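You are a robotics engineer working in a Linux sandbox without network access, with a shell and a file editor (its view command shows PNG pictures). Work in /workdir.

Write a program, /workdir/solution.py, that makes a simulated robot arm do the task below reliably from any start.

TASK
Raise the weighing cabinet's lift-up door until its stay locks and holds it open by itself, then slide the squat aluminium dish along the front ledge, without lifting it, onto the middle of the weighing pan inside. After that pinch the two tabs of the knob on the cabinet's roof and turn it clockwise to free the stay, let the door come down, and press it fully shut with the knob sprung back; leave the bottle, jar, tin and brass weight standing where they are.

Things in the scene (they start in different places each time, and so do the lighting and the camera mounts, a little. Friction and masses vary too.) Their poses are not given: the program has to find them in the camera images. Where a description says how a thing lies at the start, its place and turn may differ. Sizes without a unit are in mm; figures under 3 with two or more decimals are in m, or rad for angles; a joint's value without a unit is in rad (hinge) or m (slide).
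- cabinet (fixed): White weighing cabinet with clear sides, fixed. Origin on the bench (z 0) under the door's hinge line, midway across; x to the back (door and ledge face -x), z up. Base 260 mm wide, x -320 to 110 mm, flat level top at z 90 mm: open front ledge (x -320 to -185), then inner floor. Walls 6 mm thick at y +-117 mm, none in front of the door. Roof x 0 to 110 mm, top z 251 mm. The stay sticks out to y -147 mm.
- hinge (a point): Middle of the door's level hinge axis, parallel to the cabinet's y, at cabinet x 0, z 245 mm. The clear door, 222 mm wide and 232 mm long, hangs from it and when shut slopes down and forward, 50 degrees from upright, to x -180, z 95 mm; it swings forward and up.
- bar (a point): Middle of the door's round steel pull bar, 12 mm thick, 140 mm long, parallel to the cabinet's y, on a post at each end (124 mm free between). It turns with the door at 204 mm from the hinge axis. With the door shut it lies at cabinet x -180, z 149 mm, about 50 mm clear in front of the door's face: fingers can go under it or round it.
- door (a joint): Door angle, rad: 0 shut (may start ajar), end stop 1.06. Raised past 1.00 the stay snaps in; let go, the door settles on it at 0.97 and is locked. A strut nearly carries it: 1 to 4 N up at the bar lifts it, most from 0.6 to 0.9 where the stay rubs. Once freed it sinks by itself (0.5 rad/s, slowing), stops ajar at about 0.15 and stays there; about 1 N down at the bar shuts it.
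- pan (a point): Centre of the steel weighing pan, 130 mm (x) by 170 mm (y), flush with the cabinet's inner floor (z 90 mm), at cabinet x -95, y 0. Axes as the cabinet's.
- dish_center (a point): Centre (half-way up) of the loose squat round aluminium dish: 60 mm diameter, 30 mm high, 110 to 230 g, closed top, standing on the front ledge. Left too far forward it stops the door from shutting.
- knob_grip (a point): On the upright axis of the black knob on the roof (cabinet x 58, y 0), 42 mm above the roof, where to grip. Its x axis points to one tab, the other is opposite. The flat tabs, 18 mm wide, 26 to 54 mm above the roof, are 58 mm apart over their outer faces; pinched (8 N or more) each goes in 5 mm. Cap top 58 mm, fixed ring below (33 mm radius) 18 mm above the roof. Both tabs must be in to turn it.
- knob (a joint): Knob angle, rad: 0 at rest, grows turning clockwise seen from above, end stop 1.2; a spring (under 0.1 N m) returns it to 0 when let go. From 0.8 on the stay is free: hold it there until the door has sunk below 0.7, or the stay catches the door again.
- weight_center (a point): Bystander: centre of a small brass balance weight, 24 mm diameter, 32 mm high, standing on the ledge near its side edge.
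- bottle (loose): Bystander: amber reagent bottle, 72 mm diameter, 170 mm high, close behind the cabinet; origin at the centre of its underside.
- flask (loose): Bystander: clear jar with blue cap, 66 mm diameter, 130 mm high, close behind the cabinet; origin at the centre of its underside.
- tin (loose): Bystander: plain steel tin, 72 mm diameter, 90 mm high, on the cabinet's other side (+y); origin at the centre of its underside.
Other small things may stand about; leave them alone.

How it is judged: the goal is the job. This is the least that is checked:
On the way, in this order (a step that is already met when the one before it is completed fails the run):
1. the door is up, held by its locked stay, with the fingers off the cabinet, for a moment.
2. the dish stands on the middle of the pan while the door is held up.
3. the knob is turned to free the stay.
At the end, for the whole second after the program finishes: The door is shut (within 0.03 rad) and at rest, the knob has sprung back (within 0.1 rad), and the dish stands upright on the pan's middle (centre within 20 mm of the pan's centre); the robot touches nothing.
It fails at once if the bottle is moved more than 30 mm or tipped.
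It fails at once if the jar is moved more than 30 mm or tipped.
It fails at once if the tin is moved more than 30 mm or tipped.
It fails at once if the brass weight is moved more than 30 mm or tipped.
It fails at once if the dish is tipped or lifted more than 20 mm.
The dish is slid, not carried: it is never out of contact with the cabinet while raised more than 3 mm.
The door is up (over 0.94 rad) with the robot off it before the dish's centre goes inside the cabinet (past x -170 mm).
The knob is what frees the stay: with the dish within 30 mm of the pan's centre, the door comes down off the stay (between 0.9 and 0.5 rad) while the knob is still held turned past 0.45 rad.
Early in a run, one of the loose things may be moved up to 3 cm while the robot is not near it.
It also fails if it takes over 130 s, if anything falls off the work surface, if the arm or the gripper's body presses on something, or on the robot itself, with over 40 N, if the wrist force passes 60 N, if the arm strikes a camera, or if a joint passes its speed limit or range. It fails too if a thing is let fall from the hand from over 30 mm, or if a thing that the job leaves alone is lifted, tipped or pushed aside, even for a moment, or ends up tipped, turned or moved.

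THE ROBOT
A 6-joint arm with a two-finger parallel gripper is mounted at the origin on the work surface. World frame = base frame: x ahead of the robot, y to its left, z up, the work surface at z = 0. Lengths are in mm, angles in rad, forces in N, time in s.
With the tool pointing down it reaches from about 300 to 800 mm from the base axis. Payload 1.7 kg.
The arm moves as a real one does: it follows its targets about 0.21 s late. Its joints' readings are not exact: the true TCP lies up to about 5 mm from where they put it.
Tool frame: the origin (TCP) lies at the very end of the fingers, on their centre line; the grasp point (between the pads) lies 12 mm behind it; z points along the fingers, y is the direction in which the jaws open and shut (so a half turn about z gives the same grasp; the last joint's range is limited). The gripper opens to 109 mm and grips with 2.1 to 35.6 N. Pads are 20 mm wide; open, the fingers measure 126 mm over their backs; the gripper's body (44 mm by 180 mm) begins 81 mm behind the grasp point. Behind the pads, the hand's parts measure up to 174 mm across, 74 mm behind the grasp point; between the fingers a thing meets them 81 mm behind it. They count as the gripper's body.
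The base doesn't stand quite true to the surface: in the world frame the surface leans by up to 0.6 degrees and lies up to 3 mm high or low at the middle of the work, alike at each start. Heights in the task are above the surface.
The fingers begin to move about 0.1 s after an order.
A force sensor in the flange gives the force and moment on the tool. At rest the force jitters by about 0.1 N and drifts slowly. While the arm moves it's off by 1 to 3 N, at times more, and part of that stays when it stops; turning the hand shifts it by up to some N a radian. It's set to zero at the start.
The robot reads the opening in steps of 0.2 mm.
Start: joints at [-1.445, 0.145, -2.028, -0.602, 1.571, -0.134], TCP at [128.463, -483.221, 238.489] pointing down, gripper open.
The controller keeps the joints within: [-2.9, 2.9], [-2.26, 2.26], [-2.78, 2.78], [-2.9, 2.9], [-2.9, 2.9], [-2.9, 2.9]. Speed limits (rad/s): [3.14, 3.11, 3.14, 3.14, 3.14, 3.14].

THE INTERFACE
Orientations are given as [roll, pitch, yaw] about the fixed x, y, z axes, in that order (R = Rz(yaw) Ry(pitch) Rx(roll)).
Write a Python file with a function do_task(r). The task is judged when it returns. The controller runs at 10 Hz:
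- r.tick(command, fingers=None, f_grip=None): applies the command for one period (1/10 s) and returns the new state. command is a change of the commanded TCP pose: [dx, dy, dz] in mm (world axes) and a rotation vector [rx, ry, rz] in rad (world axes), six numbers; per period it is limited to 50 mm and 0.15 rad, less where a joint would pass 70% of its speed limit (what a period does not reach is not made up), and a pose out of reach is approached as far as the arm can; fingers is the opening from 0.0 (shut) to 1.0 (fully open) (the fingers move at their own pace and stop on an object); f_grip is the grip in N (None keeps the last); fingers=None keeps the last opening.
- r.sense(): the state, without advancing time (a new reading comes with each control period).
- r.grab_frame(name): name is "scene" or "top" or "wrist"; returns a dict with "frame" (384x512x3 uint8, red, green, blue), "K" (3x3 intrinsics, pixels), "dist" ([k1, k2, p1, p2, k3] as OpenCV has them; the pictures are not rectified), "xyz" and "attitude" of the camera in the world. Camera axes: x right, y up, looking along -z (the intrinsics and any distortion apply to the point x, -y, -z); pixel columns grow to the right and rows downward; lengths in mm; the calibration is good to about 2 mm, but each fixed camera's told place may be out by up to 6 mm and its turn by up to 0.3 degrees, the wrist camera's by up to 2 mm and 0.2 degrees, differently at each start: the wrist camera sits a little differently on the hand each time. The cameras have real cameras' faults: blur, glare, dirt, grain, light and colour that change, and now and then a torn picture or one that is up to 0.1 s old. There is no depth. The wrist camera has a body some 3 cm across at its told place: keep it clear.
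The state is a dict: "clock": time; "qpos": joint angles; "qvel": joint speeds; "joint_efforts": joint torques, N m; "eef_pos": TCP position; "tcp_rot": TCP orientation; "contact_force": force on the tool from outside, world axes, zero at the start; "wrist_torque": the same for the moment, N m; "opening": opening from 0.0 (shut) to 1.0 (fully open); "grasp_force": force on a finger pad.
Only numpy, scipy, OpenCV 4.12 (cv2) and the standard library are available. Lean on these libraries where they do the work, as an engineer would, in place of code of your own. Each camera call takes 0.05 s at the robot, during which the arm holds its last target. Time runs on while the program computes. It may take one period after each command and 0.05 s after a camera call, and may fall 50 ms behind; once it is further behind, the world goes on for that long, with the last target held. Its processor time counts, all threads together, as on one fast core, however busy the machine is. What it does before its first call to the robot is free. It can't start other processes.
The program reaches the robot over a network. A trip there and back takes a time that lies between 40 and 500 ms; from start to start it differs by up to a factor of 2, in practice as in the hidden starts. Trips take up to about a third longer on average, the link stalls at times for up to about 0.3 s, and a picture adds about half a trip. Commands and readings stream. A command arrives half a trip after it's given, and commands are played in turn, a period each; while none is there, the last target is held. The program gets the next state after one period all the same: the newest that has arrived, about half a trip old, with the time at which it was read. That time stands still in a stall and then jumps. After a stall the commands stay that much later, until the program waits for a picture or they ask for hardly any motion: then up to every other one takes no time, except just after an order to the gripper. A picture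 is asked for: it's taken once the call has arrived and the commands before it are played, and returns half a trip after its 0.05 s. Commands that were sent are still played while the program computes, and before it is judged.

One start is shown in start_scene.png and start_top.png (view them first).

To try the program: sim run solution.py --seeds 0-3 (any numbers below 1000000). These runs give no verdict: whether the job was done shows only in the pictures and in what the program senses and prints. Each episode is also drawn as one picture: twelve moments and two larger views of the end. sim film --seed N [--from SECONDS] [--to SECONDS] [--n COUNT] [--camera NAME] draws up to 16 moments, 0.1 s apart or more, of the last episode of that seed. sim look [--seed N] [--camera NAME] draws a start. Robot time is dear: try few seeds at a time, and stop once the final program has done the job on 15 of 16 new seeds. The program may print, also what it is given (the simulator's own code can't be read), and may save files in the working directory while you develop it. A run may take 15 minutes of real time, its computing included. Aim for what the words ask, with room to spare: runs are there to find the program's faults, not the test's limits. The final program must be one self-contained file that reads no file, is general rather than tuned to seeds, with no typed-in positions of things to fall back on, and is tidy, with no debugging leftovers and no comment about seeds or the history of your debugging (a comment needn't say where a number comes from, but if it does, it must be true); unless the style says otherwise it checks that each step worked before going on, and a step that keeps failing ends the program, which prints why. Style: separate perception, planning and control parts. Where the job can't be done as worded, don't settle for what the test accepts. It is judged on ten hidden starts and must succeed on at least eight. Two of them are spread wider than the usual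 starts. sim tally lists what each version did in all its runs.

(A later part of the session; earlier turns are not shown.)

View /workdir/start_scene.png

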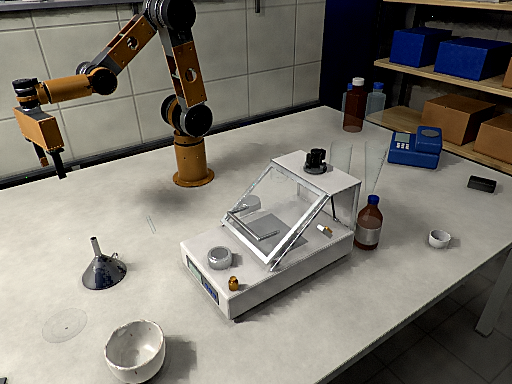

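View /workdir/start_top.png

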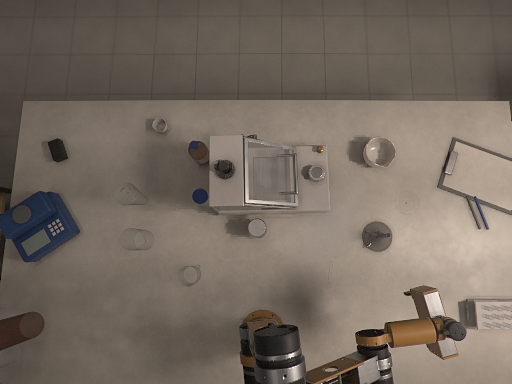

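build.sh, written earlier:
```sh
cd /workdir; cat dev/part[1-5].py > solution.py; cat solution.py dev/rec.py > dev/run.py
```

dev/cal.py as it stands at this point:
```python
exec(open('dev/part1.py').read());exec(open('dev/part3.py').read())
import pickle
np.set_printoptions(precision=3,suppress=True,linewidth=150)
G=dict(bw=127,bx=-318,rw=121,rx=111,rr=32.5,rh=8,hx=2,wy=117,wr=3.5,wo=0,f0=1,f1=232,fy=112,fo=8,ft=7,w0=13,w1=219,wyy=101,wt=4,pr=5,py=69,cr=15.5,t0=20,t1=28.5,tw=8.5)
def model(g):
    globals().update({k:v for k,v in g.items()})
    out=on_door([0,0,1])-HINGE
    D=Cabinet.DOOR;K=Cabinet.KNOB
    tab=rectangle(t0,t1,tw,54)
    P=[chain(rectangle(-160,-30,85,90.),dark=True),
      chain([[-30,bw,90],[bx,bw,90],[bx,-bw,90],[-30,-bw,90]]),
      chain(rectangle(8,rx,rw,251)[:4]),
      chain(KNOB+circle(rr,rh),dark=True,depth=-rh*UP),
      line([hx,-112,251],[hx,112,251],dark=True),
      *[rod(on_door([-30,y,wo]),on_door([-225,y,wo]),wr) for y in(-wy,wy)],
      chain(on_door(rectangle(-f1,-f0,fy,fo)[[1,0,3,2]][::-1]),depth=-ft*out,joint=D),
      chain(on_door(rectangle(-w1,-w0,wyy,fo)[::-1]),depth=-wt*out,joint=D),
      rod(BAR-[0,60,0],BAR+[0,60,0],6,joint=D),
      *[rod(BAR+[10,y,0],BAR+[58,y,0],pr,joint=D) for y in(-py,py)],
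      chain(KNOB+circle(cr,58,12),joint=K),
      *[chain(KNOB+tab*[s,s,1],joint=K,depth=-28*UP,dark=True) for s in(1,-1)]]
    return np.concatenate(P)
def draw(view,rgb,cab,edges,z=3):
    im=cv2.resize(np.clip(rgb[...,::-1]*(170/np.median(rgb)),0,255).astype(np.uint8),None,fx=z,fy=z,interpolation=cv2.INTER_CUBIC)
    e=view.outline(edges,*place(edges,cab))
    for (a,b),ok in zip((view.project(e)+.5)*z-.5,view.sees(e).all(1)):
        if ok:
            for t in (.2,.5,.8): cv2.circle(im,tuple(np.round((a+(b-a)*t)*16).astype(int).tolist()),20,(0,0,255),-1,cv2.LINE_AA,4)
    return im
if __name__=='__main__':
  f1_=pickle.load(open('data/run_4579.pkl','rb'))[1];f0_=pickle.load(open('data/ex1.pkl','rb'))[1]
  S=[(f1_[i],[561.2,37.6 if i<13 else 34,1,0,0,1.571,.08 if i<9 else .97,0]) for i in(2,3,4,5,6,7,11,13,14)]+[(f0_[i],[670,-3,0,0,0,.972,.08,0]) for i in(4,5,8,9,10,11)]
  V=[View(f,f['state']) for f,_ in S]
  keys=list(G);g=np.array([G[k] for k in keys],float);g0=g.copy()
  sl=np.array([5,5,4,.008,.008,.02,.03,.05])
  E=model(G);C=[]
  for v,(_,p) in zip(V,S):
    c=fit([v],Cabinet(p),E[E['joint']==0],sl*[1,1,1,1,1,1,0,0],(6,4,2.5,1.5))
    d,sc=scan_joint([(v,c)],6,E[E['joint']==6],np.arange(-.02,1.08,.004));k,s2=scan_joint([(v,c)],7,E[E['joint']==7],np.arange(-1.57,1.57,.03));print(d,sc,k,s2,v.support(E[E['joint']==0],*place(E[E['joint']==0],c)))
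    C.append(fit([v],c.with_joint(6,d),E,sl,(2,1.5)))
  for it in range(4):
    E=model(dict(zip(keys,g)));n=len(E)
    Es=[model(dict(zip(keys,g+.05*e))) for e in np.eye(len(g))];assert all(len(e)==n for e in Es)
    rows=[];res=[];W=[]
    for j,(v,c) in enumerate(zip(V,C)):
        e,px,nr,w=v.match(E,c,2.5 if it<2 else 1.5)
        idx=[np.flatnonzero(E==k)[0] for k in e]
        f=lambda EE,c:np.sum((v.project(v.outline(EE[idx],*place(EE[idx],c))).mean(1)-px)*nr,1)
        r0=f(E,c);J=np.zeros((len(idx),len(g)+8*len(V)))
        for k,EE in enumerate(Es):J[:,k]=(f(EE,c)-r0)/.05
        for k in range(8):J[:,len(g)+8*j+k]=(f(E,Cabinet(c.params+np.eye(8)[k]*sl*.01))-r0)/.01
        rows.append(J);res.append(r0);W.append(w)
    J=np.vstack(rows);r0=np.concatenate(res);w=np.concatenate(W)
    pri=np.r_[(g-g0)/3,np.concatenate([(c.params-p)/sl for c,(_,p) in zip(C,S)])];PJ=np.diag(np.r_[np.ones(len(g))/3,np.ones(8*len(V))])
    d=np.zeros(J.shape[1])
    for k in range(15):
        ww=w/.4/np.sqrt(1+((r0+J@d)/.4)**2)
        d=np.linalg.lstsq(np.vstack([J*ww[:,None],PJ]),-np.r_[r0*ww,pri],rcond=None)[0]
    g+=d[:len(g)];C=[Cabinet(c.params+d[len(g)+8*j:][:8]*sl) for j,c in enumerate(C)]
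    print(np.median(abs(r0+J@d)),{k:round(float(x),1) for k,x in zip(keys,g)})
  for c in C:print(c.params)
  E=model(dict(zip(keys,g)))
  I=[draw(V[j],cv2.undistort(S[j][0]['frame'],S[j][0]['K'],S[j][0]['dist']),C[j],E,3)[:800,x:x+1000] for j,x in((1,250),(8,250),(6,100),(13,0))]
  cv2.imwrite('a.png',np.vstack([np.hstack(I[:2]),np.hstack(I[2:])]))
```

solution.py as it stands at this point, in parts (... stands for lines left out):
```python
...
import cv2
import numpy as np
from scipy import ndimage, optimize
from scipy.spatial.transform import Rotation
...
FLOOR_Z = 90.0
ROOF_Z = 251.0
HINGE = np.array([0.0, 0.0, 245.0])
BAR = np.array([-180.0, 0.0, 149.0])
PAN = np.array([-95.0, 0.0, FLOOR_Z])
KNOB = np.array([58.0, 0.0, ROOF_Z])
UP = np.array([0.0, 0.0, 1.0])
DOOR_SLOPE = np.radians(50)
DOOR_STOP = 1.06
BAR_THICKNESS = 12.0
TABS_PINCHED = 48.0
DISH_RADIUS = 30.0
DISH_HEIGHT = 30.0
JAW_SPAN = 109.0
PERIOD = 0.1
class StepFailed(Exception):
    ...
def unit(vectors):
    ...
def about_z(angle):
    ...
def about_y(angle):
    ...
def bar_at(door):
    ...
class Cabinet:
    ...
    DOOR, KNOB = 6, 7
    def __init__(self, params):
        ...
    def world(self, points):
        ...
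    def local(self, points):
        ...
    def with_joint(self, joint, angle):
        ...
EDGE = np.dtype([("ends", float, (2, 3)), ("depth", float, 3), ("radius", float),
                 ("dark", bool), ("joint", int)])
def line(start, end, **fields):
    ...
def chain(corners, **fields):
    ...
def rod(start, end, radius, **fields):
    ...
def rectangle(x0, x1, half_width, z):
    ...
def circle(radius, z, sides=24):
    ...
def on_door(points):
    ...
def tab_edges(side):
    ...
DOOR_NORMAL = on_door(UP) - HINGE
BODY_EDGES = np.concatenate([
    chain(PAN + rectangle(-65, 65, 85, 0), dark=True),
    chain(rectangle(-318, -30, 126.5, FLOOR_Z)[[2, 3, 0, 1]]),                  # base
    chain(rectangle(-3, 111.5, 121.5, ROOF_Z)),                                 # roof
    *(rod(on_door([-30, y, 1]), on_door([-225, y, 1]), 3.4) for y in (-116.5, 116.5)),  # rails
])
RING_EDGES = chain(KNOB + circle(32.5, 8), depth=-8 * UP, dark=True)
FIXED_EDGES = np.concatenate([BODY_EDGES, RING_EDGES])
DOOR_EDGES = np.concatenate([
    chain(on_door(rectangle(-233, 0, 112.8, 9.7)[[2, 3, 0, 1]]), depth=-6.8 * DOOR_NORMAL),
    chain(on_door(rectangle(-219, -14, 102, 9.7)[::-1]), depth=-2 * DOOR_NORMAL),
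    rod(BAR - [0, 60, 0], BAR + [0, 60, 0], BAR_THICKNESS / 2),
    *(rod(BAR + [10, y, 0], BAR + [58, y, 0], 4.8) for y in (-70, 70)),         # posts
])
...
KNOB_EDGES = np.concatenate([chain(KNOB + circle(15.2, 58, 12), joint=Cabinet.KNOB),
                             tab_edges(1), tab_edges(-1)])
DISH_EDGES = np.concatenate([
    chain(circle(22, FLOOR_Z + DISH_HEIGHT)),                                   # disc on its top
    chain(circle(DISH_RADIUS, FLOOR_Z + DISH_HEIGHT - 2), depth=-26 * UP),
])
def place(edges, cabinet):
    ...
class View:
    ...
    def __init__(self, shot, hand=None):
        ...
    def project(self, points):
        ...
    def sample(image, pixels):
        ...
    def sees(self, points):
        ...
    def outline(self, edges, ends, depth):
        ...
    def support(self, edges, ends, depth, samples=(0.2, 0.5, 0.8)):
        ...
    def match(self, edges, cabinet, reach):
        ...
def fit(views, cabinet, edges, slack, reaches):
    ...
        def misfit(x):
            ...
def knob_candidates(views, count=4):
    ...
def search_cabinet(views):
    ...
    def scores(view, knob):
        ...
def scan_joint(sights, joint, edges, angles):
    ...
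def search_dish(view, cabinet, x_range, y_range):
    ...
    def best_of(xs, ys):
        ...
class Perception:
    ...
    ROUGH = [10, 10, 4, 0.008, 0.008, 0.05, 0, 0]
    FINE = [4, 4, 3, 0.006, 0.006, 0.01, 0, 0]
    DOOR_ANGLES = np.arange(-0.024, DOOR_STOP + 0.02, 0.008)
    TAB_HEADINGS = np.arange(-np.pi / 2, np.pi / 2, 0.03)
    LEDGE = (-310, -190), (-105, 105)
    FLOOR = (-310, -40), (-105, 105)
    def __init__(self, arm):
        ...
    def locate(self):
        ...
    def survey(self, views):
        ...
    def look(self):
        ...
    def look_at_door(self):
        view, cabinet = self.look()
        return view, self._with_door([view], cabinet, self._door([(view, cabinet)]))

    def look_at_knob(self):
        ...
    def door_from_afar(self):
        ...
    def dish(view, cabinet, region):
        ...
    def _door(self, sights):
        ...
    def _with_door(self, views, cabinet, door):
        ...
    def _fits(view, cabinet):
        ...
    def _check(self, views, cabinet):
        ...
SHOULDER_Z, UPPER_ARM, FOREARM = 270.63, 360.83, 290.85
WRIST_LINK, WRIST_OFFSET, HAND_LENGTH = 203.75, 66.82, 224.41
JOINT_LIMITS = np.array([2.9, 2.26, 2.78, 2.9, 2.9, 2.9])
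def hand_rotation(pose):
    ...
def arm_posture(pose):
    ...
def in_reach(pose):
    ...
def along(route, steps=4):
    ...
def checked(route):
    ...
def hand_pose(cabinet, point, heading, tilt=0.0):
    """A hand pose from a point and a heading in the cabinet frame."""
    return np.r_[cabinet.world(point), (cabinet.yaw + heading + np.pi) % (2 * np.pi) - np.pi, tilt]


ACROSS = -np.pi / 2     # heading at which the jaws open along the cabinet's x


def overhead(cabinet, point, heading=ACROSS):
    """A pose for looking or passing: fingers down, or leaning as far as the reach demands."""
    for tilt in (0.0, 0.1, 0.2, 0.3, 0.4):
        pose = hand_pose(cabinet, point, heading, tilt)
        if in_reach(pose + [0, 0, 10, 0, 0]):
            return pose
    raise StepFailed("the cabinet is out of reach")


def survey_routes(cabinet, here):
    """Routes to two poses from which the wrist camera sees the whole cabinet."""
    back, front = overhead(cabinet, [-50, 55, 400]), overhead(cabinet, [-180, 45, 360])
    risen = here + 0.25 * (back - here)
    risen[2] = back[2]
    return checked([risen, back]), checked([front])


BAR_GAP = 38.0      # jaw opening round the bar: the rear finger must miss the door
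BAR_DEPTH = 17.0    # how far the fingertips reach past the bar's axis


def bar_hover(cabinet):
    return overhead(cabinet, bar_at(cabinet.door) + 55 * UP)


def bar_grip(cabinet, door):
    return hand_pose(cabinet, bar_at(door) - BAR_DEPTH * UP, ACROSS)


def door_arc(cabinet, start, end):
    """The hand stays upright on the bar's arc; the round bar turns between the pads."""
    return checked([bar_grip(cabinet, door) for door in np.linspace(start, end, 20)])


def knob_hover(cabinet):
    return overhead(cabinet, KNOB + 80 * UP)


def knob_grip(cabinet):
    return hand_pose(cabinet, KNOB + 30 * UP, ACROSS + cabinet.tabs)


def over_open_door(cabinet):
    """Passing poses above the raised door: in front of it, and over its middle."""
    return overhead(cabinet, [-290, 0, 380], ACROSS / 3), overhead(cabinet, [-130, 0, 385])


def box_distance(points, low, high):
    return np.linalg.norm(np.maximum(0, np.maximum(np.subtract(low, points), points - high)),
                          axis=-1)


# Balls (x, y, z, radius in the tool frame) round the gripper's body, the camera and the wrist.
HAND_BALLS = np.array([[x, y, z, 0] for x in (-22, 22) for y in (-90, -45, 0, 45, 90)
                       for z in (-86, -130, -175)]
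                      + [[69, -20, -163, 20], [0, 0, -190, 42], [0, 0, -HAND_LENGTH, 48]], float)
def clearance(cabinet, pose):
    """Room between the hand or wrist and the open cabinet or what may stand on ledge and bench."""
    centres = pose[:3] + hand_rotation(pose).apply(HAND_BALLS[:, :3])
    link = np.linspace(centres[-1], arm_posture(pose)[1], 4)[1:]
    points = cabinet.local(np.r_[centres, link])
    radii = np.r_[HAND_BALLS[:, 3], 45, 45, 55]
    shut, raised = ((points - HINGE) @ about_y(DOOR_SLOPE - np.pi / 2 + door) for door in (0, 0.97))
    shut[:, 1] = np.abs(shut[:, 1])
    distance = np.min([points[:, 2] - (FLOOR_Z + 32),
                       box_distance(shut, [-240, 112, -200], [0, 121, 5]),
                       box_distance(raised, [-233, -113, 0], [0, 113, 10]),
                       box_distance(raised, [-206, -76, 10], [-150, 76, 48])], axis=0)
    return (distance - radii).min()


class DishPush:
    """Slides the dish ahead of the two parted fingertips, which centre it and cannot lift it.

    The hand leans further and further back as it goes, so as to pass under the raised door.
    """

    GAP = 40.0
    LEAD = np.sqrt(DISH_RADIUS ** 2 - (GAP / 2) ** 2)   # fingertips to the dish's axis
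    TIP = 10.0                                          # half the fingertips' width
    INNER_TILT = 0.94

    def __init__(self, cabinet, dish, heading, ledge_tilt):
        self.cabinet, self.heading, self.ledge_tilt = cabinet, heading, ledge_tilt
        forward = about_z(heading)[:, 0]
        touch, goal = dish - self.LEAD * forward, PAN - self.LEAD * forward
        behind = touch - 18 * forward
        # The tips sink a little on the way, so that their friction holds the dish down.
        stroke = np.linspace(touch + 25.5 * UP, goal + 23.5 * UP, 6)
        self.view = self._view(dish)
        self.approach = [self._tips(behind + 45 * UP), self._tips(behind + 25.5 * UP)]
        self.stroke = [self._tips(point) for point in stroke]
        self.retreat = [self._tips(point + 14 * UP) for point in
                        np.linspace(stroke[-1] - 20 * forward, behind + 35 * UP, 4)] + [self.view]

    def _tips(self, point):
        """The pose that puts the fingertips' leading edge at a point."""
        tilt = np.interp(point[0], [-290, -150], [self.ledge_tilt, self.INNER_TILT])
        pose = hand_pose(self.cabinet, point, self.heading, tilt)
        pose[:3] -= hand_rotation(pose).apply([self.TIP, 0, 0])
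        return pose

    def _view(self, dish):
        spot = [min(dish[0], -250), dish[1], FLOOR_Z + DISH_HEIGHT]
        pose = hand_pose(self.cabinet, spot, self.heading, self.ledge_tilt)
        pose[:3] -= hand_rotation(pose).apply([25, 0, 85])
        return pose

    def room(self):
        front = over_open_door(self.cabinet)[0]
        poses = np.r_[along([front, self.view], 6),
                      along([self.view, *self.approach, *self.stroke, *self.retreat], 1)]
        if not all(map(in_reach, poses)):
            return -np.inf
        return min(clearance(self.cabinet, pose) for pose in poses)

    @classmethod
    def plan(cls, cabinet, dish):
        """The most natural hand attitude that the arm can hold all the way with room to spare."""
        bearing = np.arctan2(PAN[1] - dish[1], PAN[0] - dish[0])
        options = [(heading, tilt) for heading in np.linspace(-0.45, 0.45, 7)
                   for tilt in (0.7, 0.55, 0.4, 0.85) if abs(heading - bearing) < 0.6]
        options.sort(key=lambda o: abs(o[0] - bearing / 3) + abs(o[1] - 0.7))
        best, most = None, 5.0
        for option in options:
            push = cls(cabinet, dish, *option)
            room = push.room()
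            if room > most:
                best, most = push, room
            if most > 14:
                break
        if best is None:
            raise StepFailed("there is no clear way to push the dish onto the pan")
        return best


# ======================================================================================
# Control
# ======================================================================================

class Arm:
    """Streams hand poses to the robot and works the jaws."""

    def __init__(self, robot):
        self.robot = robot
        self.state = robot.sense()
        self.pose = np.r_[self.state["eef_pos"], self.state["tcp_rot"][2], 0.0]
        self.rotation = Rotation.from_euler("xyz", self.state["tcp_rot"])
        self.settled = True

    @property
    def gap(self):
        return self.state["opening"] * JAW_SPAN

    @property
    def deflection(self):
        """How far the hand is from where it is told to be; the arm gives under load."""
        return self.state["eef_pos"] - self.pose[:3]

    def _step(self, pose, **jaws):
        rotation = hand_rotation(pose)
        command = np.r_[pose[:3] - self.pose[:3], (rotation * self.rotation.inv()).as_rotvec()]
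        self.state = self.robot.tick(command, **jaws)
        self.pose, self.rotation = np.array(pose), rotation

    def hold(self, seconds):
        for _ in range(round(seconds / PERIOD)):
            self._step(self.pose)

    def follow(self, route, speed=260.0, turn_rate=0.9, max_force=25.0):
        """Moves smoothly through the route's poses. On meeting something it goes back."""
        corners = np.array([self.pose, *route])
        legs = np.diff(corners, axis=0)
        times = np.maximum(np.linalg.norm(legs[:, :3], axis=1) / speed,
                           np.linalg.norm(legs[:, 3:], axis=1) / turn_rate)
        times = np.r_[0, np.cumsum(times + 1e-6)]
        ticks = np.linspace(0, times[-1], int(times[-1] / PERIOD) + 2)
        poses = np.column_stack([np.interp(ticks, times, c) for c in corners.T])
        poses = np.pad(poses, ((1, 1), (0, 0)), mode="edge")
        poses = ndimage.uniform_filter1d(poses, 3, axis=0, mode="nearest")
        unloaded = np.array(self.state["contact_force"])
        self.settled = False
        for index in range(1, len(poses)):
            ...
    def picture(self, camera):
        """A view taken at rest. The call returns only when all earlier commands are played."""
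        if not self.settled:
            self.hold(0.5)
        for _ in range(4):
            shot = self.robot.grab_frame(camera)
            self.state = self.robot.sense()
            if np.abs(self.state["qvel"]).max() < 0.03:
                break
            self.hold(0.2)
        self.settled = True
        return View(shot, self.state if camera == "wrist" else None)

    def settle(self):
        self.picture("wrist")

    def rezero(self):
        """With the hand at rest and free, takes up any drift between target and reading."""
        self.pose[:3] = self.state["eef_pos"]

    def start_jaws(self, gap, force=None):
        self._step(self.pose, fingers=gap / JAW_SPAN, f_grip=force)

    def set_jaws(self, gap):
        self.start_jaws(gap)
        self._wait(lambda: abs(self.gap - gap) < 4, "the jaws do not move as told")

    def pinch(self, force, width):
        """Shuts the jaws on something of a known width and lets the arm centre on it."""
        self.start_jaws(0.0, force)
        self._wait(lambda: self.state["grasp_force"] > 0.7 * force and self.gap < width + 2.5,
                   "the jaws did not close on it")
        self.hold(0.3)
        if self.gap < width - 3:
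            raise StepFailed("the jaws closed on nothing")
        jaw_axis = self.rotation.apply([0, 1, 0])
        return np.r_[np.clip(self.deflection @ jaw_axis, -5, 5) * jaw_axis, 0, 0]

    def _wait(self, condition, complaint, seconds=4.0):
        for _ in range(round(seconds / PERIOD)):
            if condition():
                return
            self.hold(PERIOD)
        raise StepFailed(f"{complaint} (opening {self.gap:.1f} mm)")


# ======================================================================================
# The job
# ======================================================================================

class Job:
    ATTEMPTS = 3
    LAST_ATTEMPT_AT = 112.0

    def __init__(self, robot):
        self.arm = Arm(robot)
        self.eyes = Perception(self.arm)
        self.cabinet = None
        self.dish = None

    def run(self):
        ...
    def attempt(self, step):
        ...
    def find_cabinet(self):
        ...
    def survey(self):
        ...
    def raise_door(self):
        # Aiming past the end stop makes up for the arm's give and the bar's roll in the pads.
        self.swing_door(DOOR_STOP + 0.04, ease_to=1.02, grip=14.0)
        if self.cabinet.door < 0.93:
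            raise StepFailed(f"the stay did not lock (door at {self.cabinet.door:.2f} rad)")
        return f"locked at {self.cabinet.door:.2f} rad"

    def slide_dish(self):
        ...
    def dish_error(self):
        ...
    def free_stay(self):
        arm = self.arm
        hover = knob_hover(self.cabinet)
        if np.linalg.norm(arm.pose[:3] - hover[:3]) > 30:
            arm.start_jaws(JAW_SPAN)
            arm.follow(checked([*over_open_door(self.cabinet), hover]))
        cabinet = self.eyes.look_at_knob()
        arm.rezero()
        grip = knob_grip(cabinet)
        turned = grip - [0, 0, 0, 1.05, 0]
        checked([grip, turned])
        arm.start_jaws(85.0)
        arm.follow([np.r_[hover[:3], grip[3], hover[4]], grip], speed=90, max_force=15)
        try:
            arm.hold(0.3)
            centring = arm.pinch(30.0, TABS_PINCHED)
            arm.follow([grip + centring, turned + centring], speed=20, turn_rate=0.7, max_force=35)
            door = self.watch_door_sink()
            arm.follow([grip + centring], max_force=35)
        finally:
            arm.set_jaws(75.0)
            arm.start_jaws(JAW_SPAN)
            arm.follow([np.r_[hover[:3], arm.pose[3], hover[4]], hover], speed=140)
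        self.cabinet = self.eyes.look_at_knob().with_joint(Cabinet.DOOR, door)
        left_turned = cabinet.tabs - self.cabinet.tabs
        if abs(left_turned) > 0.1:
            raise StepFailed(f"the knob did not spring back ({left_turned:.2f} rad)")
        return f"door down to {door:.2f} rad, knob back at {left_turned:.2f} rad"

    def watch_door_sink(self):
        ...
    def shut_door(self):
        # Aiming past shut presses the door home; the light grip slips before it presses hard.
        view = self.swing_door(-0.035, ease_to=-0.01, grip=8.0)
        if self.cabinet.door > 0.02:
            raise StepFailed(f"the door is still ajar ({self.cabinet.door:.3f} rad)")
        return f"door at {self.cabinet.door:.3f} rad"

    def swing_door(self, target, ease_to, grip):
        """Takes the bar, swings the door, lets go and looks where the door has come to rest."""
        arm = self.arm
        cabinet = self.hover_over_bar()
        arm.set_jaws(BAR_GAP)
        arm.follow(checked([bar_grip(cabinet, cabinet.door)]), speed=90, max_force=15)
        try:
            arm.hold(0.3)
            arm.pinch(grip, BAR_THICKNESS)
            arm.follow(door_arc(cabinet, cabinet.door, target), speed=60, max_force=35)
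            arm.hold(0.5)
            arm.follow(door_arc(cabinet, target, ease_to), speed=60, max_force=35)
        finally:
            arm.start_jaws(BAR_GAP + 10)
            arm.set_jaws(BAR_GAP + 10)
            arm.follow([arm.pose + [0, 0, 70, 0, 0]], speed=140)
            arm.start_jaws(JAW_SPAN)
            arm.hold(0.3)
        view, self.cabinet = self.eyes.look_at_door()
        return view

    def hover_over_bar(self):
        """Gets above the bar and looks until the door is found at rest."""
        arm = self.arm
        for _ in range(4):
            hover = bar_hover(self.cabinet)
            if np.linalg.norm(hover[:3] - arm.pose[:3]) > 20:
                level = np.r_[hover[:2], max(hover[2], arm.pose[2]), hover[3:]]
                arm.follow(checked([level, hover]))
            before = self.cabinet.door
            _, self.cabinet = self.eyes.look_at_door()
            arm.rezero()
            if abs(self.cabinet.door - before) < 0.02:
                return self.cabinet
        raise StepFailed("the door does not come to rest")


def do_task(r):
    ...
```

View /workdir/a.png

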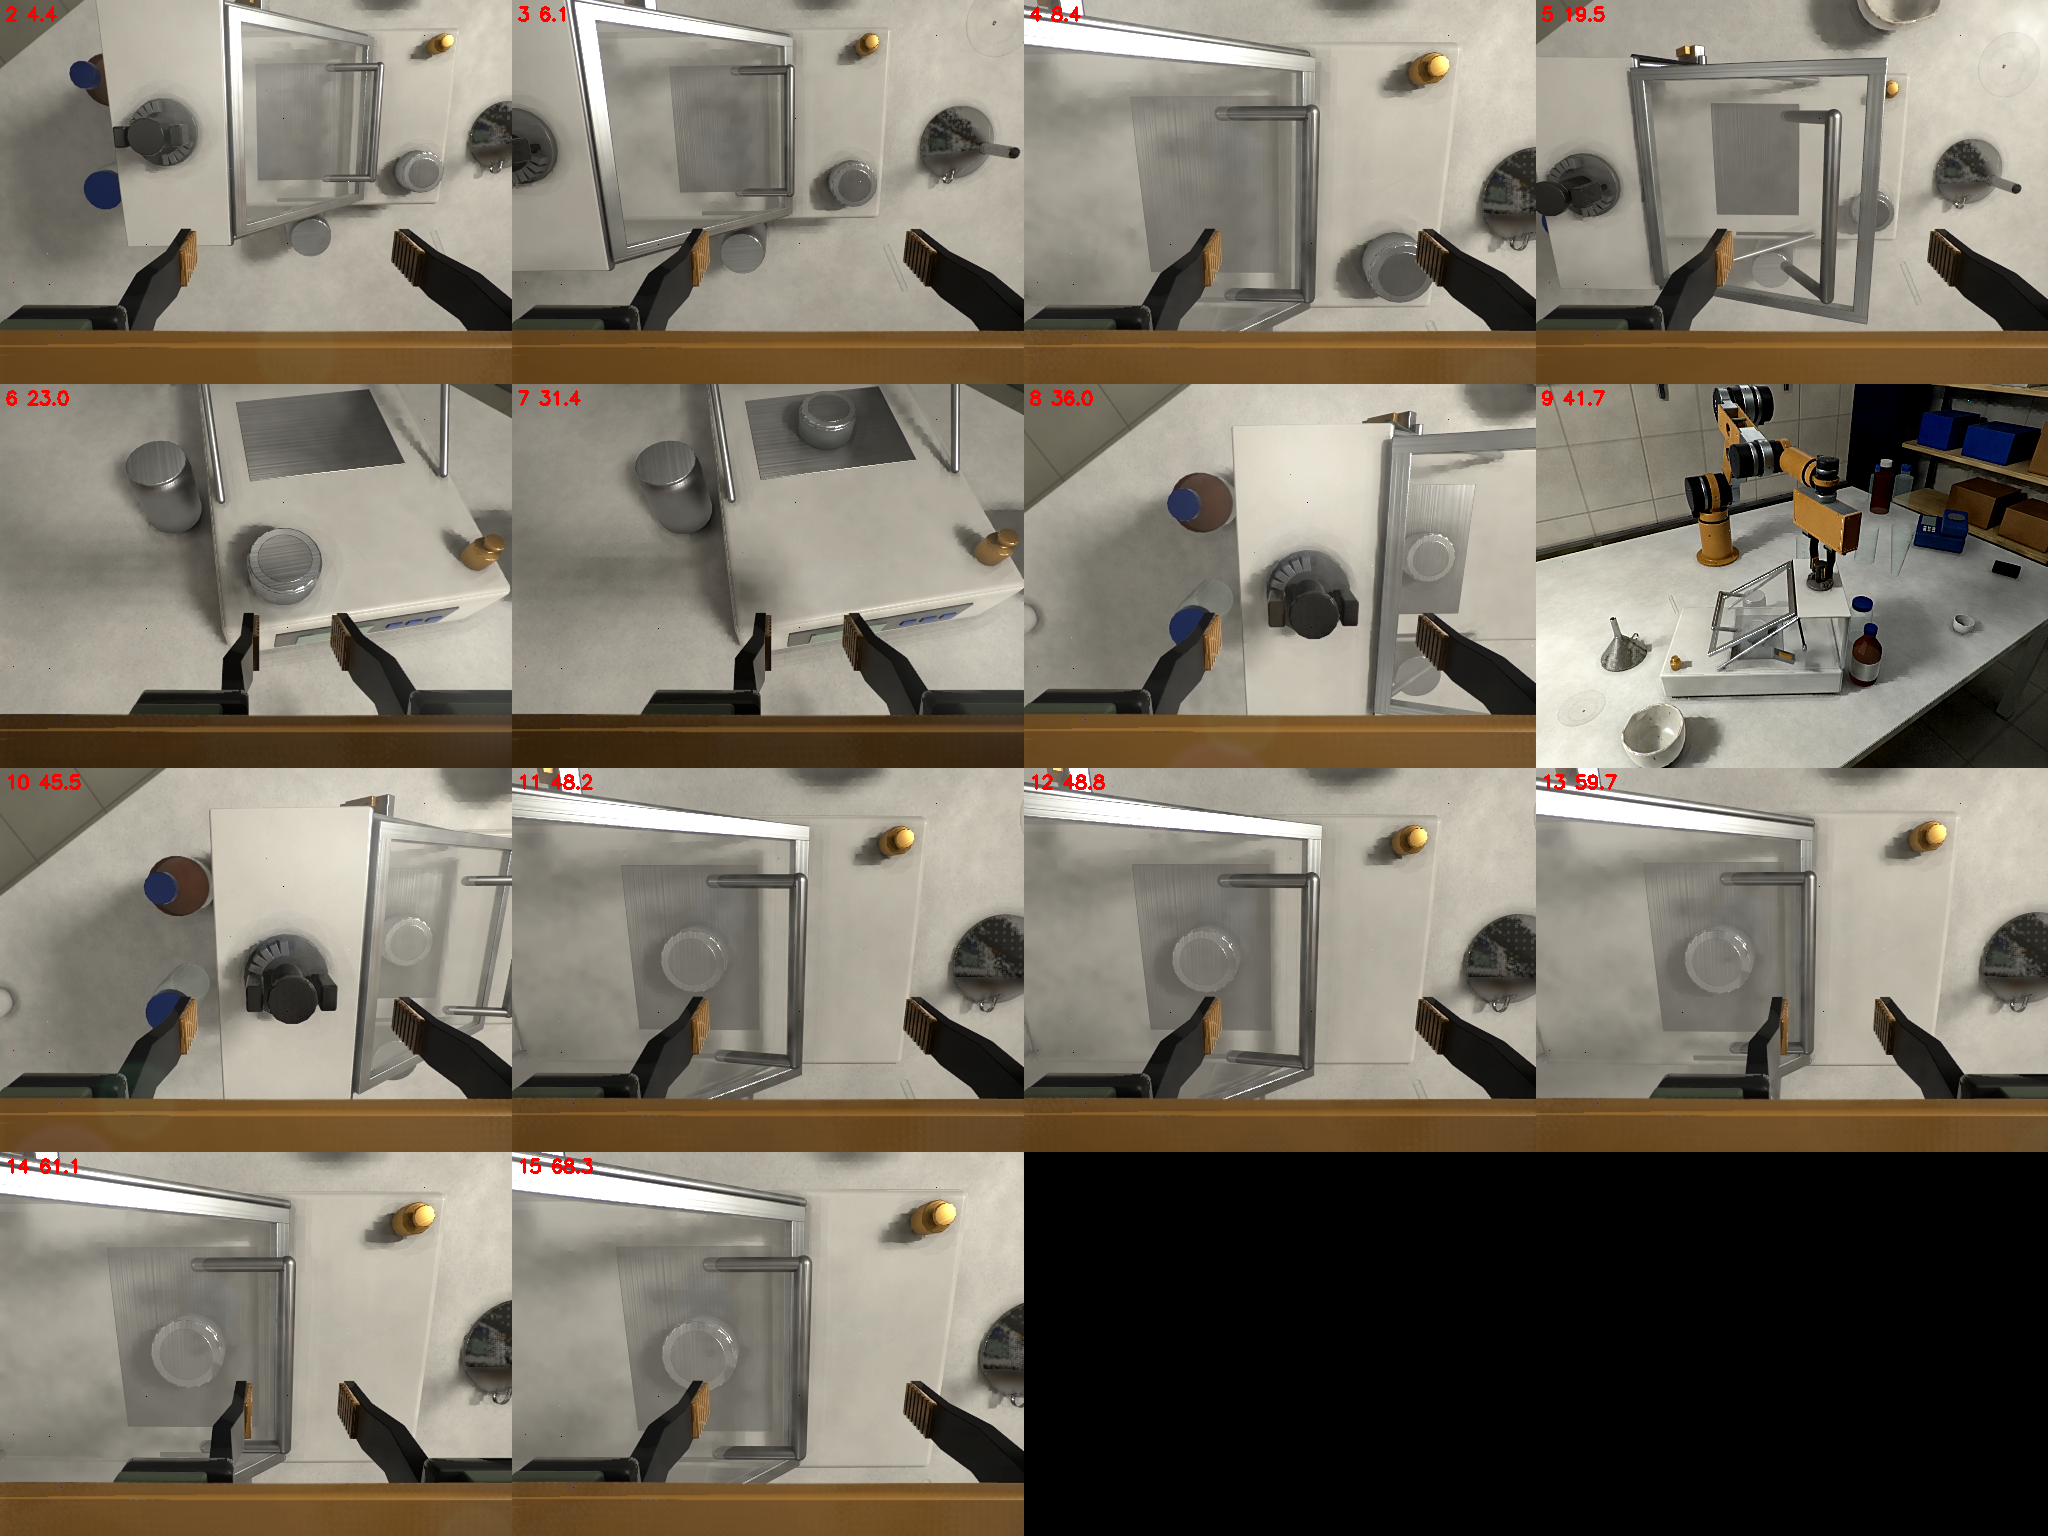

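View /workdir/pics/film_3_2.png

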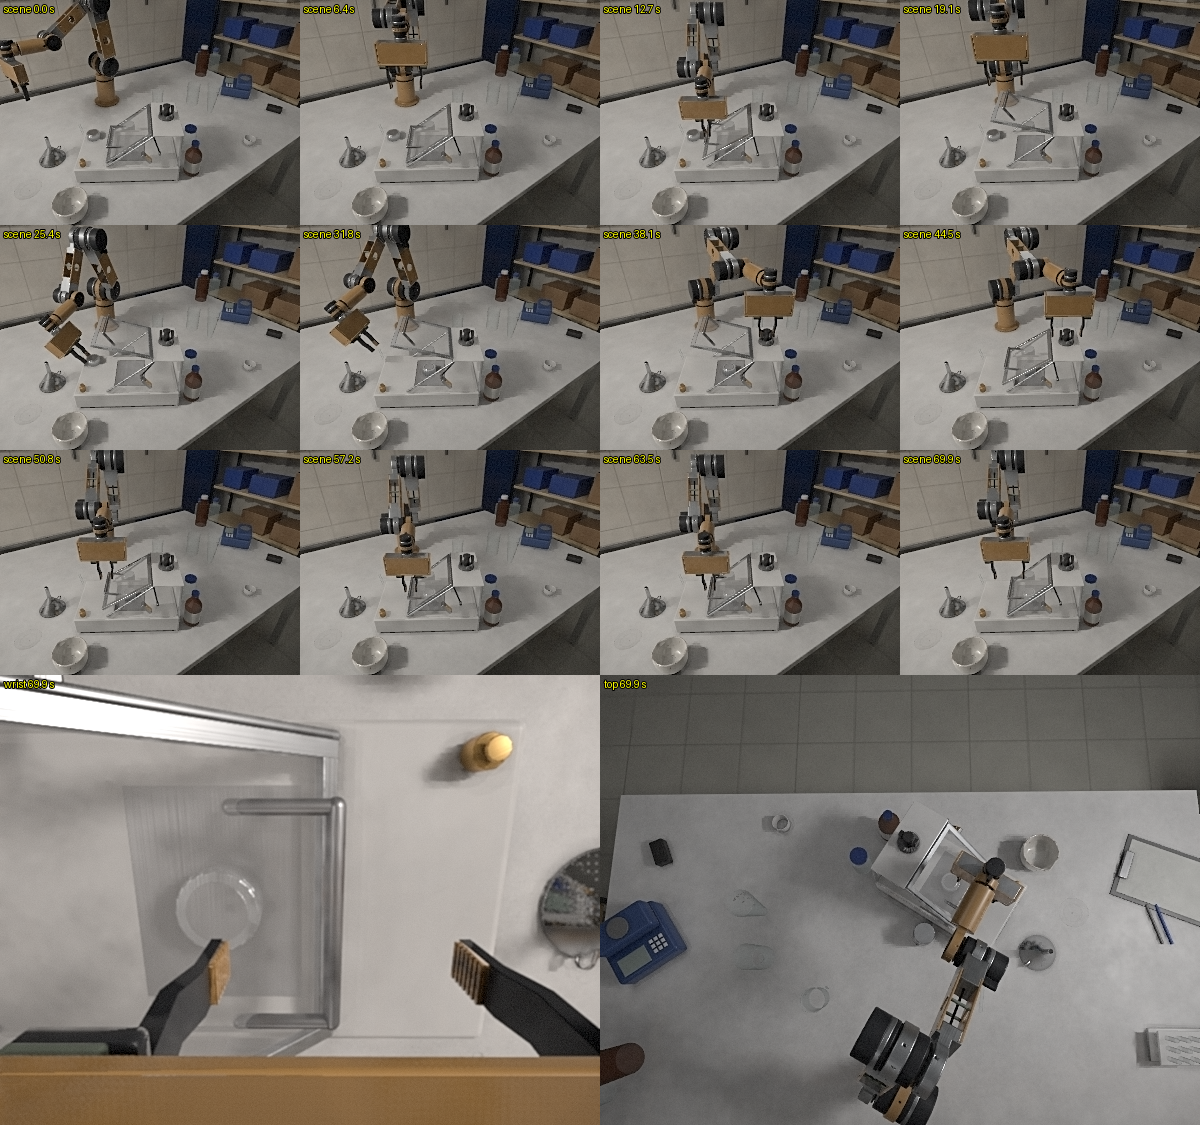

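```bash
cd /workdir; python3 - <<'E'
import re
def sub(f,a,b):
    s=open(f).read();assert a in s,a;open(f,'w').write(s.replace(a,b))
p='dev/part4.py'
sub(p,'''BAR_GAP = 38.0      # jaw opening round the bar: the rear finger must miss the door
BAR_DEPTH = 17.0    # how far the fingertips reach past the bar's axis
''','''BAR_GAP = 28.0      # jaw opening round the bar: any wider and the rear finger nears the door
''')
sub(p,'''def bar_grip(cabinet, door):
    return hand_pose(cabinet, bar_at(door) - BAR_DEPTH * UP, ACROSS)


def door_arc(cabinet, start, end):
    """The hand stays upright on the bar's arc; the round bar turns between the pads."""
    return checked([bar_grip(cabinet, door) for door in np.linspace(start, end, 20)])
''','''def door_arc(cabinet, start, end, depth):
    """Poses on the bar's arc, with the fingertips depth below its axis.

    The hand stays upright; the round bar turns between the pads.
    """
    return checked([hand_pose(cabinet, bar_at(door) - depth * UP, ACROSS)
                    for door in np.linspace(start, end, 20)])
''')
sub(p,"for heading in np.linspace(-0.45, 0.45, 7)\n                   for tilt in (0.7, 0.55, 0.4, 0.85) if abs(heading - bearing) < 0.6]","for heading in np.linspace(-0.5, 0.5, 11)\n                   for tilt in (0.7, 0.55, 0.4, 0.25, 0.85) if abs(heading - bearing) < 0.62]")
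p='dev/part5.py'
sub(p,'''        self.settled = True

    @property
    def gap''','''        self.settled = True
        self.unloaded = None        # the force reading just before the jaws closed on something
        self.give = np.zeros(3)     # how far the hand has yielded to what it holds

    @property
    def gap''')
s=open(p).read()
a=s.index('    @property\n    def deflection');b=s.index('    def hold(')
s=s[:a]+'''    def _step(self, pose, **jaws):
        rotation, give = hand_rotation(pose), self._yielding()
        self.state = self.robot.tick(np.r_[pose[:3] - self.pose[:3] + give,
                                           (rotation * self.rotation.inv()).as_rotvec()], **jaws)
        self.pose, self.rotation, self.give = np.array(pose), rotation, self.give + give

    def _yielding(self):
        """A small step along the force from a held bar or knob, so that path errors relax.

        The gains are low because of the link's delay; the arm is softest round its base axis.
        """
        if self.unloaded is None:
            return np.zeros(3)
        force = self.state["contact_force"] - self.unloaded
        force = force * max(0.0, 1 - 3.5 / (np.linalg.norm(force) + 1e-9))
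        sideways = unit(np.cross(UP, self.pose[:3]))
        return np.clip(0.008 * force + 0.02 * (force @ sideways) * sideways, -0.5, 0.5)

'''+s[b:]
a=s.index('    def settle(');b=s.index('    def rezero(')
s=s[:a]+s[b:]
a=s.index('    def set_jaws(');b=s.index('# ====',a)
s=s[:a]+'''    def set_jaws(self, gap):
        self.start_jaws(gap)
        if not self._wait(lambda: abs(self.gap - gap) < 3):
            raise StepFailed(f"the jaws stay at {self.gap:.0f} mm")

    def pinch(self, force, width):
        """Shuts the jaws on something of a known width; the hand yields to it until released."""
        self.rest()
        self.unloaded = np.array(self.state["contact_force"])
        self.start_jaws(0.0, force)
        closed = self._wait(lambda: self.gap < width + 2.5
                            and self.state["grasp_force"] > 0.7 * force)
        self.hold(0.4)
        if not closed or self.gap < width - 4:
            raise StepFailed(f"the jaws closed to {self.gap:.1f} mm instead of {width:.0f} mm")

    def release(self, gap):
        self.start_jaws(gap)
        self._wait(lambda: self.gap > gap - 6, seconds=2.0)
        self.pose[:3] += self.give
        self.unloaded, self.give = None, np.zeros(3)

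    def _wait(self, condition, seconds=4.0):
        for _ in range(round(seconds / PERIOD)):
            if condition():
                return True
            self.hold(PERIOD)
        return False


'''+s[b:]
s=s.replace('''    def rezero(''','''    def rest(self):
        """Waits until the arm has carried out all it was told and stands still."""
        self._shot_at_rest("wrist")

    def rezero(''')
s=s.replace('''        """A view taken at rest. The call returns only when all earlier commands are played."""
        if not''','''        shot = self._shot_at_rest(camera)
        return View(shot, self.state if camera == "wrist" else None)

    def _shot_at_rest(self, camera):
        """A camera call returns only when all earlier commands are played, whatever the delay."""
        if not''').replace('''        self.settled = True
        return View(shot, self.state if camera == "wrist" else None)''','''        self.settled = True
        return shot''')
s=s.replace("self.swing_door(DOOR_STOP + 0.04, ease_to=1.02, grip=14.0)","self.swing_door(DOOR_STOP + 0.04, ease_to=1.04, depth=16.0, grip=11.0)")
s=s.replace("view = self.swing_door(-0.035, ease_to=-0.01, grip=8.0)","self.swing_door(-0.035, ease_to=-0.01, depth=11.0, grip=6.0)")
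a=s.index('    def swing_door(');b=s.index('    def hover_over_bar')
s=s[:a]+'''    def swing_door(self, target, ease_to, depth, grip):
        """Takes the bar, swings the door, lets go and looks where the door has come to rest."""
        arm = self.arm
        cabinet = self.hover_over_bar()
        arc = door_arc(cabinet, cabinet.door, target, depth)
        arm.set_jaws(BAR_GAP)
        arm.follow(arc[:1], speed=90, max_force=15)
        try:
            arm.pinch(grip, BAR_THICKNESS)
            arm.follow(arc, speed=42, max_force=35)
            arm.hold(0.4)
            arm.follow(door_arc(cabinet, target, ease_to, depth), speed=42, max_force=35)
        finally:
            arm.release(BAR_GAP)
            arm.follow([arm.pose + [0, 0, 70, 0, 0]], speed=140)
            arm.start_jaws(JAW_SPAN)
            arm.hold(0.5)
        self.cabinet = self.eyes.look_at_door()

'''+s[b:]
s=s.replace("_, self.cabinet = self.eyes.look_at_door()","self.cabinet = self.eyes.look_at_door()")
a=s.index('        grip = knob_grip(cabinet)');b=s.index('        if abs(left_turned)')
s=s[:a]+'''        if self.tabs_at_rest is None:
            self.tabs_at_rest = cabinet.tabs
        grip, turned, returned = checked([knob_grip(cabinet, heading) for heading in
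                                          (cabinet.tabs, self.tabs_at_rest - 1.05,
                                           self.tabs_at_rest)])
        arm.start_jaws(85.0)
        arm.follow([np.r_[hover[:3], grip[3], hover[4]], grip], speed=90, max_force=15)
        try:
            arm.pinch(20.0, TABS_PINCHED)
            arm.follow([turned], turn_rate=0.55, max_force=35)
            door = self.watch_door_sink()
            arm.follow([returned], turn_rate=0.55, max_force=35)
        finally:
            arm.release(85.0)
            arm.start_jaws(JAW_SPAN)
            arm.follow([np.r_[hover[:3], arm.pose[3], hover[4]], hover], speed=140)
        self.cabinet = self.eyes.look_at_knob().with_joint(Cabinet.DOOR, door)
        left_turned = self.tabs_at_rest - self.cabinet.tabs
'''+s[b:]
s=s.replace("        self.dish = None\n","        self.dish = None\n        self.tabs_at_rest = None\n")
open(p,'w').write(s)
sub('dev/part4.py',"def knob_grip(cabinet):\n    return hand_pose(cabinet, KNOB + 30 * UP, ACROSS + cabinet.tabs)","def knob_grip(cabinet, tabs):\n    return hand_pose(cabinet, KNOB + 30 * UP, ACROSS + tabs)")
sub('dev/part3.py',"return view, self._with_door([view]","return self._with_door([view]")
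E
sh dev/build.sh
cat > dev/t7.py <<'E'
exec(open('solution.py').read())
import time
np.set_printoptions(precision=2,suppress=True,linewidth=170)
rng=np.random.default_rng(0);bad=0;T=[]
for i in range(250):
    r,az,yaw=rng.uniform(460,740),rng.uniform(-14,27),rng.uniform(50,96)
    c=Cabinet([r*np.cos(np.radians(az)),r*np.sin(np.radians(az)),0,0,0,np.radians(yaw),0,0])
    d=np.array([rng.uniform(-285,-235),rng.uniform(-50,80),90])
    try:
        w='survey';survey_routes(c,np.array([128,-483,238,-1.31,0]))
        w='arc';door_arc(c,0,1.1,16);checked([bar_hover(c)]);checked([door_arc(c,0,1.04,16)[-1]+[0,0,70,0,0]])
        w='knob';checked([*over_open_door(c),knob_hover(c),knob_grip(c,0),knob_grip(c,-1.05)])
        w='dish';t=time.time();p=DishPush.plan(c,d);T.append(time.time()-t)
        if p.room()<10:print('tight',round(r),round(az),round(yaw),d[:2].round(),p.room())
    except StepFailed as e:bad+=1;print(w,round(r),round(az),round(yaw),d[:2].round())
print(bad,max(T),np.mean(T))
E
python3 dev/t7.py
```

```text
arc 688 -14 89 [-283.   45.]
tight 468 -9 81 [-253.   30.] 9.457383492283135
knob 680 -4 90 [-282.   -6.]
dish 502 4 87 [-273.  -43.]
tight 648 -6 93 [-267.  -36.] 6.78572687908499
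dish 720 26 51 [-242.   78.]
arc 728 -8 95 [-241.   57.]
arc 715 -12 88 [-264.   58.]
dish 556 27 65 [-276.   64.]
dish 629 25 53 [-260.   47.]
dish 578 22 54 [-250.   53.]
dish 471 -6 93 [-277.   61.]
arc 737 -3 88 [-276.   26.]
knob 655 -6 95 [-251.   19.]
dish 521 -11 75 [-275.  -41.]
arc 732 -11 86 [-261.  -33.]
arc 729 5 94 [-283.  -41.]
knob 694 -13 83 [-265.   15.]
dish 550 -8 96 [-239.  -12.]
arc 688 -10 92 [-246.  -24.]
dish 559 -14 93 [-273.  -15.]
tight 555 -14 72 [-255.  -38.] 5.975697787467951
dish 479 -12 75 [-276.  -40.]
knob 697 -3 93 [-279.   50.]
dish 466 -4 90 [-267.   71.]
tight 496 -3 90 [-269.   13.] 9.323746006558437
dish 528 -11 78 [-278.  -43.]
dish 464 11 54 [-241.   75.]
dish 470 -9 88 [-251.   78.]
dish 465 -7 75 [-255.  -39.]
knob 657 -6 94 [-268.   57.]
dish 461 22 65 [-254.   72.]
dish 559 -12 95 [-281.  -47.]
29 0.2782716751098633 0.050815711733442626
```

```bash
cd /workdir; python3 - <<'E'
def sub(f,a,b):
    s=open(f).read();assert a in s,a;open(f,'w').write(s.replace(a,b))
p='dev/part4.py'
s=open(p).read()
a=s.index('def over_open_door');b=s.index('def box_distance')
s=s[:a]+'''def over_open_door(cabinet):
    """Passing poses above the raised door: in front of it, and over its middle."""
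    front = hand_pose(cabinet, [-280, 0, 378], ACROSS / 3)
    if not in_reach(front + [0, 0, 10, 0, 0]):
        front = overhead(cabinet, [-280, 0, 378])
    return front, overhead(cabinet, [-130, 0, 385])


'''+s[b:]
s=s.replace('''def overhead(cabinet, point, heading=ACROSS):''','''def overhead(cabinet, point):''').replace("hand_pose(cabinet, point, heading, tilt)\n        if in_reach(pose +","hand_pose(cabinet, point, ACROSS, tilt)\n        if in_reach(pose +")
s=s.replace('''def bar_hover(cabinet):
    return overhead(cabinet, bar_at(cabinet.door) + 55 * UP)''','''def bar_hover(cabinet, door):
    return overhead(cabinet, bar_at(door) + 55 * UP)''')
s=s.replace('''    shut[:, 1] = np.abs(shut[:, 1])
    distance = np.min([points[:, 2] - (FLOOR_Z + 32),
''','''    distance = np.min([points[:, 2] - (FLOOR_Z + 20),
                       box_distance(points, [-320, 85, 0], [-185, 130, FLOOR_Z + 32]),
''').replace('''    radii = np.r_[HAND_BALLS[:, 3], 45, 45, 55]
''','''    points[:, 1] = np.abs(points[:, 1])
    radii = np.r_[HAND_BALLS[:, 3], 45, 45, 55]
''')
a=s.index('    INNER_TILT = 0.94');b=s.index('    def _view(')
s=s[:a]+'''    MAX_SKEW = 0.65                                     # of the push against the heading

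    def __init__(self, cabinet, dish, heading, tilts):
        """tilts: the hand's tilt on the ledge and inside the cabinet."""
        self.cabinet, self.heading, self.tilts = cabinet, heading, tilts
        forward = about_z(heading)[:, 0]
        touch, goal = dish - self.LEAD * forward, PAN - self.LEAD * forward
        behind = touch - 18 * forward
        # The tips sink a little on the way, so that their friction holds the dish down.
        stroke = np.linspace(touch + 25.5 * UP, goal + 23.5 * UP, 6)
        self.view = self._view(dish)
        self.approach = [self._tips(behind + 45 * UP), self._tips(behind + 25.5 * UP)]
        self.stroke = [self._tips(point) for point in stroke]
        back = np.linspace(stroke[-1] - 20 * forward + 6 * UP, behind + 45 * UP, 4)
        self.retreat = [*map(self._tips, back), self.view]

    def _tips(self, point):
        """The pose that puts the fingertips' leading edge at a point."""
        tilt = np.interp(point[0], [-290, -150], self.tilts)
        pose = hand_pose(self.cabinet, point, self.heading, tilt)
        pose[:3] -= hand_rotation(pose).apply([self.TIP, 0, 0])
        return pose

'''+s[b:]
s=s.replace("self.heading, self.ledge_tilt)","self.heading, self.tilts[0])")
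a=s.index('    def room(');b=s.index('        if best is None')
s=s[:a]+'''    def room(self, entry, least):
        """The smallest clearance all the way from the entry pose, or 0 if it is under least."""
        poses = np.r_[self.stroke[::-1], self.approach, self.retreat, along([self.view, entry], 6)]
        room = np.inf
        for pose in poses:
            room = min(room, clearance(self.cabinet, pose) if in_reach(pose) else 0.0)
            if room < least:
                return 0.0
        return room

    @classmethod
    def plan(cls, cabinet, dish):
        """The most natural hand attitude that the arm can hold all the way with room to spare."""
        bearing = np.arctan2(PAN[1] - dish[1], PAN[0] - dish[0])
        options = [(heading, (outer, inner)) for heading in np.linspace(-0.6, 0.6, 13)
                   for outer in (0.25, 0.4, 0.55, 0.7, 0.85) for inner in (0.85, 0.95, 1.05)
                   if abs(heading - bearing) < cls.MAX_SKEW]
        options.sort(key=lambda o: abs(o[0] - bearing / 3) + np.hypot(*np.subtract(o[1], (0.7, 0.95))))
        entry, _ = over_open_door(cabinet)
        best, most = None, 4.0
        for option in options:
            push = cls(cabinet, dish, *option)
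            room = push.room(entry, most)
            if room > most:
                best, most = push, room
            if most > 14:
                break
'''+s[b:]
open(p,'w').write(s)
p='dev/part5.py'
sub(p,"hover = bar_hover(self.cabinet)","hover = bar_hover(self.cabinet, self.cabinet.door)")
sub(p,"            arm.follow([arm.pose + [0, 0, 70, 0, 0]], speed=140)\n","""            clear = arm.pose + [0, 0, depth + 12, 0, 0]
            arm.follow([clear, overhead(cabinet, cabinet.local(clear[:3]) + 40 * UP)], speed=140)
""")
E
sh dev/build.sh
cat > dev/t7.py <<'E'
exec(open('solution.py').read())
import time
np.set_printoptions(precision=2,suppress=True,linewidth=170)
rng=np.random.default_rng(0);bad=0;T=[]
for i in range(300):
    x,y,yaw=rng.uniform(440,700),rng.uniform(-220,140),np.radians(rng.uniform(52,92))
    c=Cabinet([x+105*np.cos(yaw),y+105*np.sin(yaw),0,0,0,yaw,0,0])
    d=np.array([rng.uniform(-285,-235),rng.uniform(-50,80),90])
    try:
        w='survey';survey_routes(c,np.array([128,-483,238,-1.31,0]))
        w='arc';door_arc(c,0,1.1,16);checked([bar_hover(c,0),bar_hover(c,1.04)]);checked([door_arc(c,0,1.04,16)[-1]+[0,0,28,0,0]])
        w='knob';checked([*over_open_door(c),knob_hover(c),knob_grip(c,0),knob_grip(c,-1.05)])
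        w='dish';t=time.time();p=DishPush.plan(c,d);T.append(time.time()-t)
        rm=p.room(over_open_door(c)[0],0)
        if rm<10:print('tight',round(x),round(y),round(np.degrees(yaw)),d[:2].round(),round(rm),round(p.heading,1),p.tilts)
    except StepFailed as e:bad+=1;print(w,round(x),round(y),round(np.degrees(yaw)),d[:2].round())
print(bad,max(T),np.mean(T))
E
python3 dev/t7.py
```

```text
knob 681 128 53 [-242.   78.]
knob 697 74 57 [-243.  -16.]
tight 524 -164 92 [-239.  -12.] 9 -0.5 (0.7, 0.95)
tight 532 -216 89 [-273.  -15.] 8 -0.5 (0.7, 0.95)
dish 532 -205 91 [-281.  -47.]
dish 443 115 65 [-243.   75.]
4 0.09367752075195312 0.013641806067647162
```

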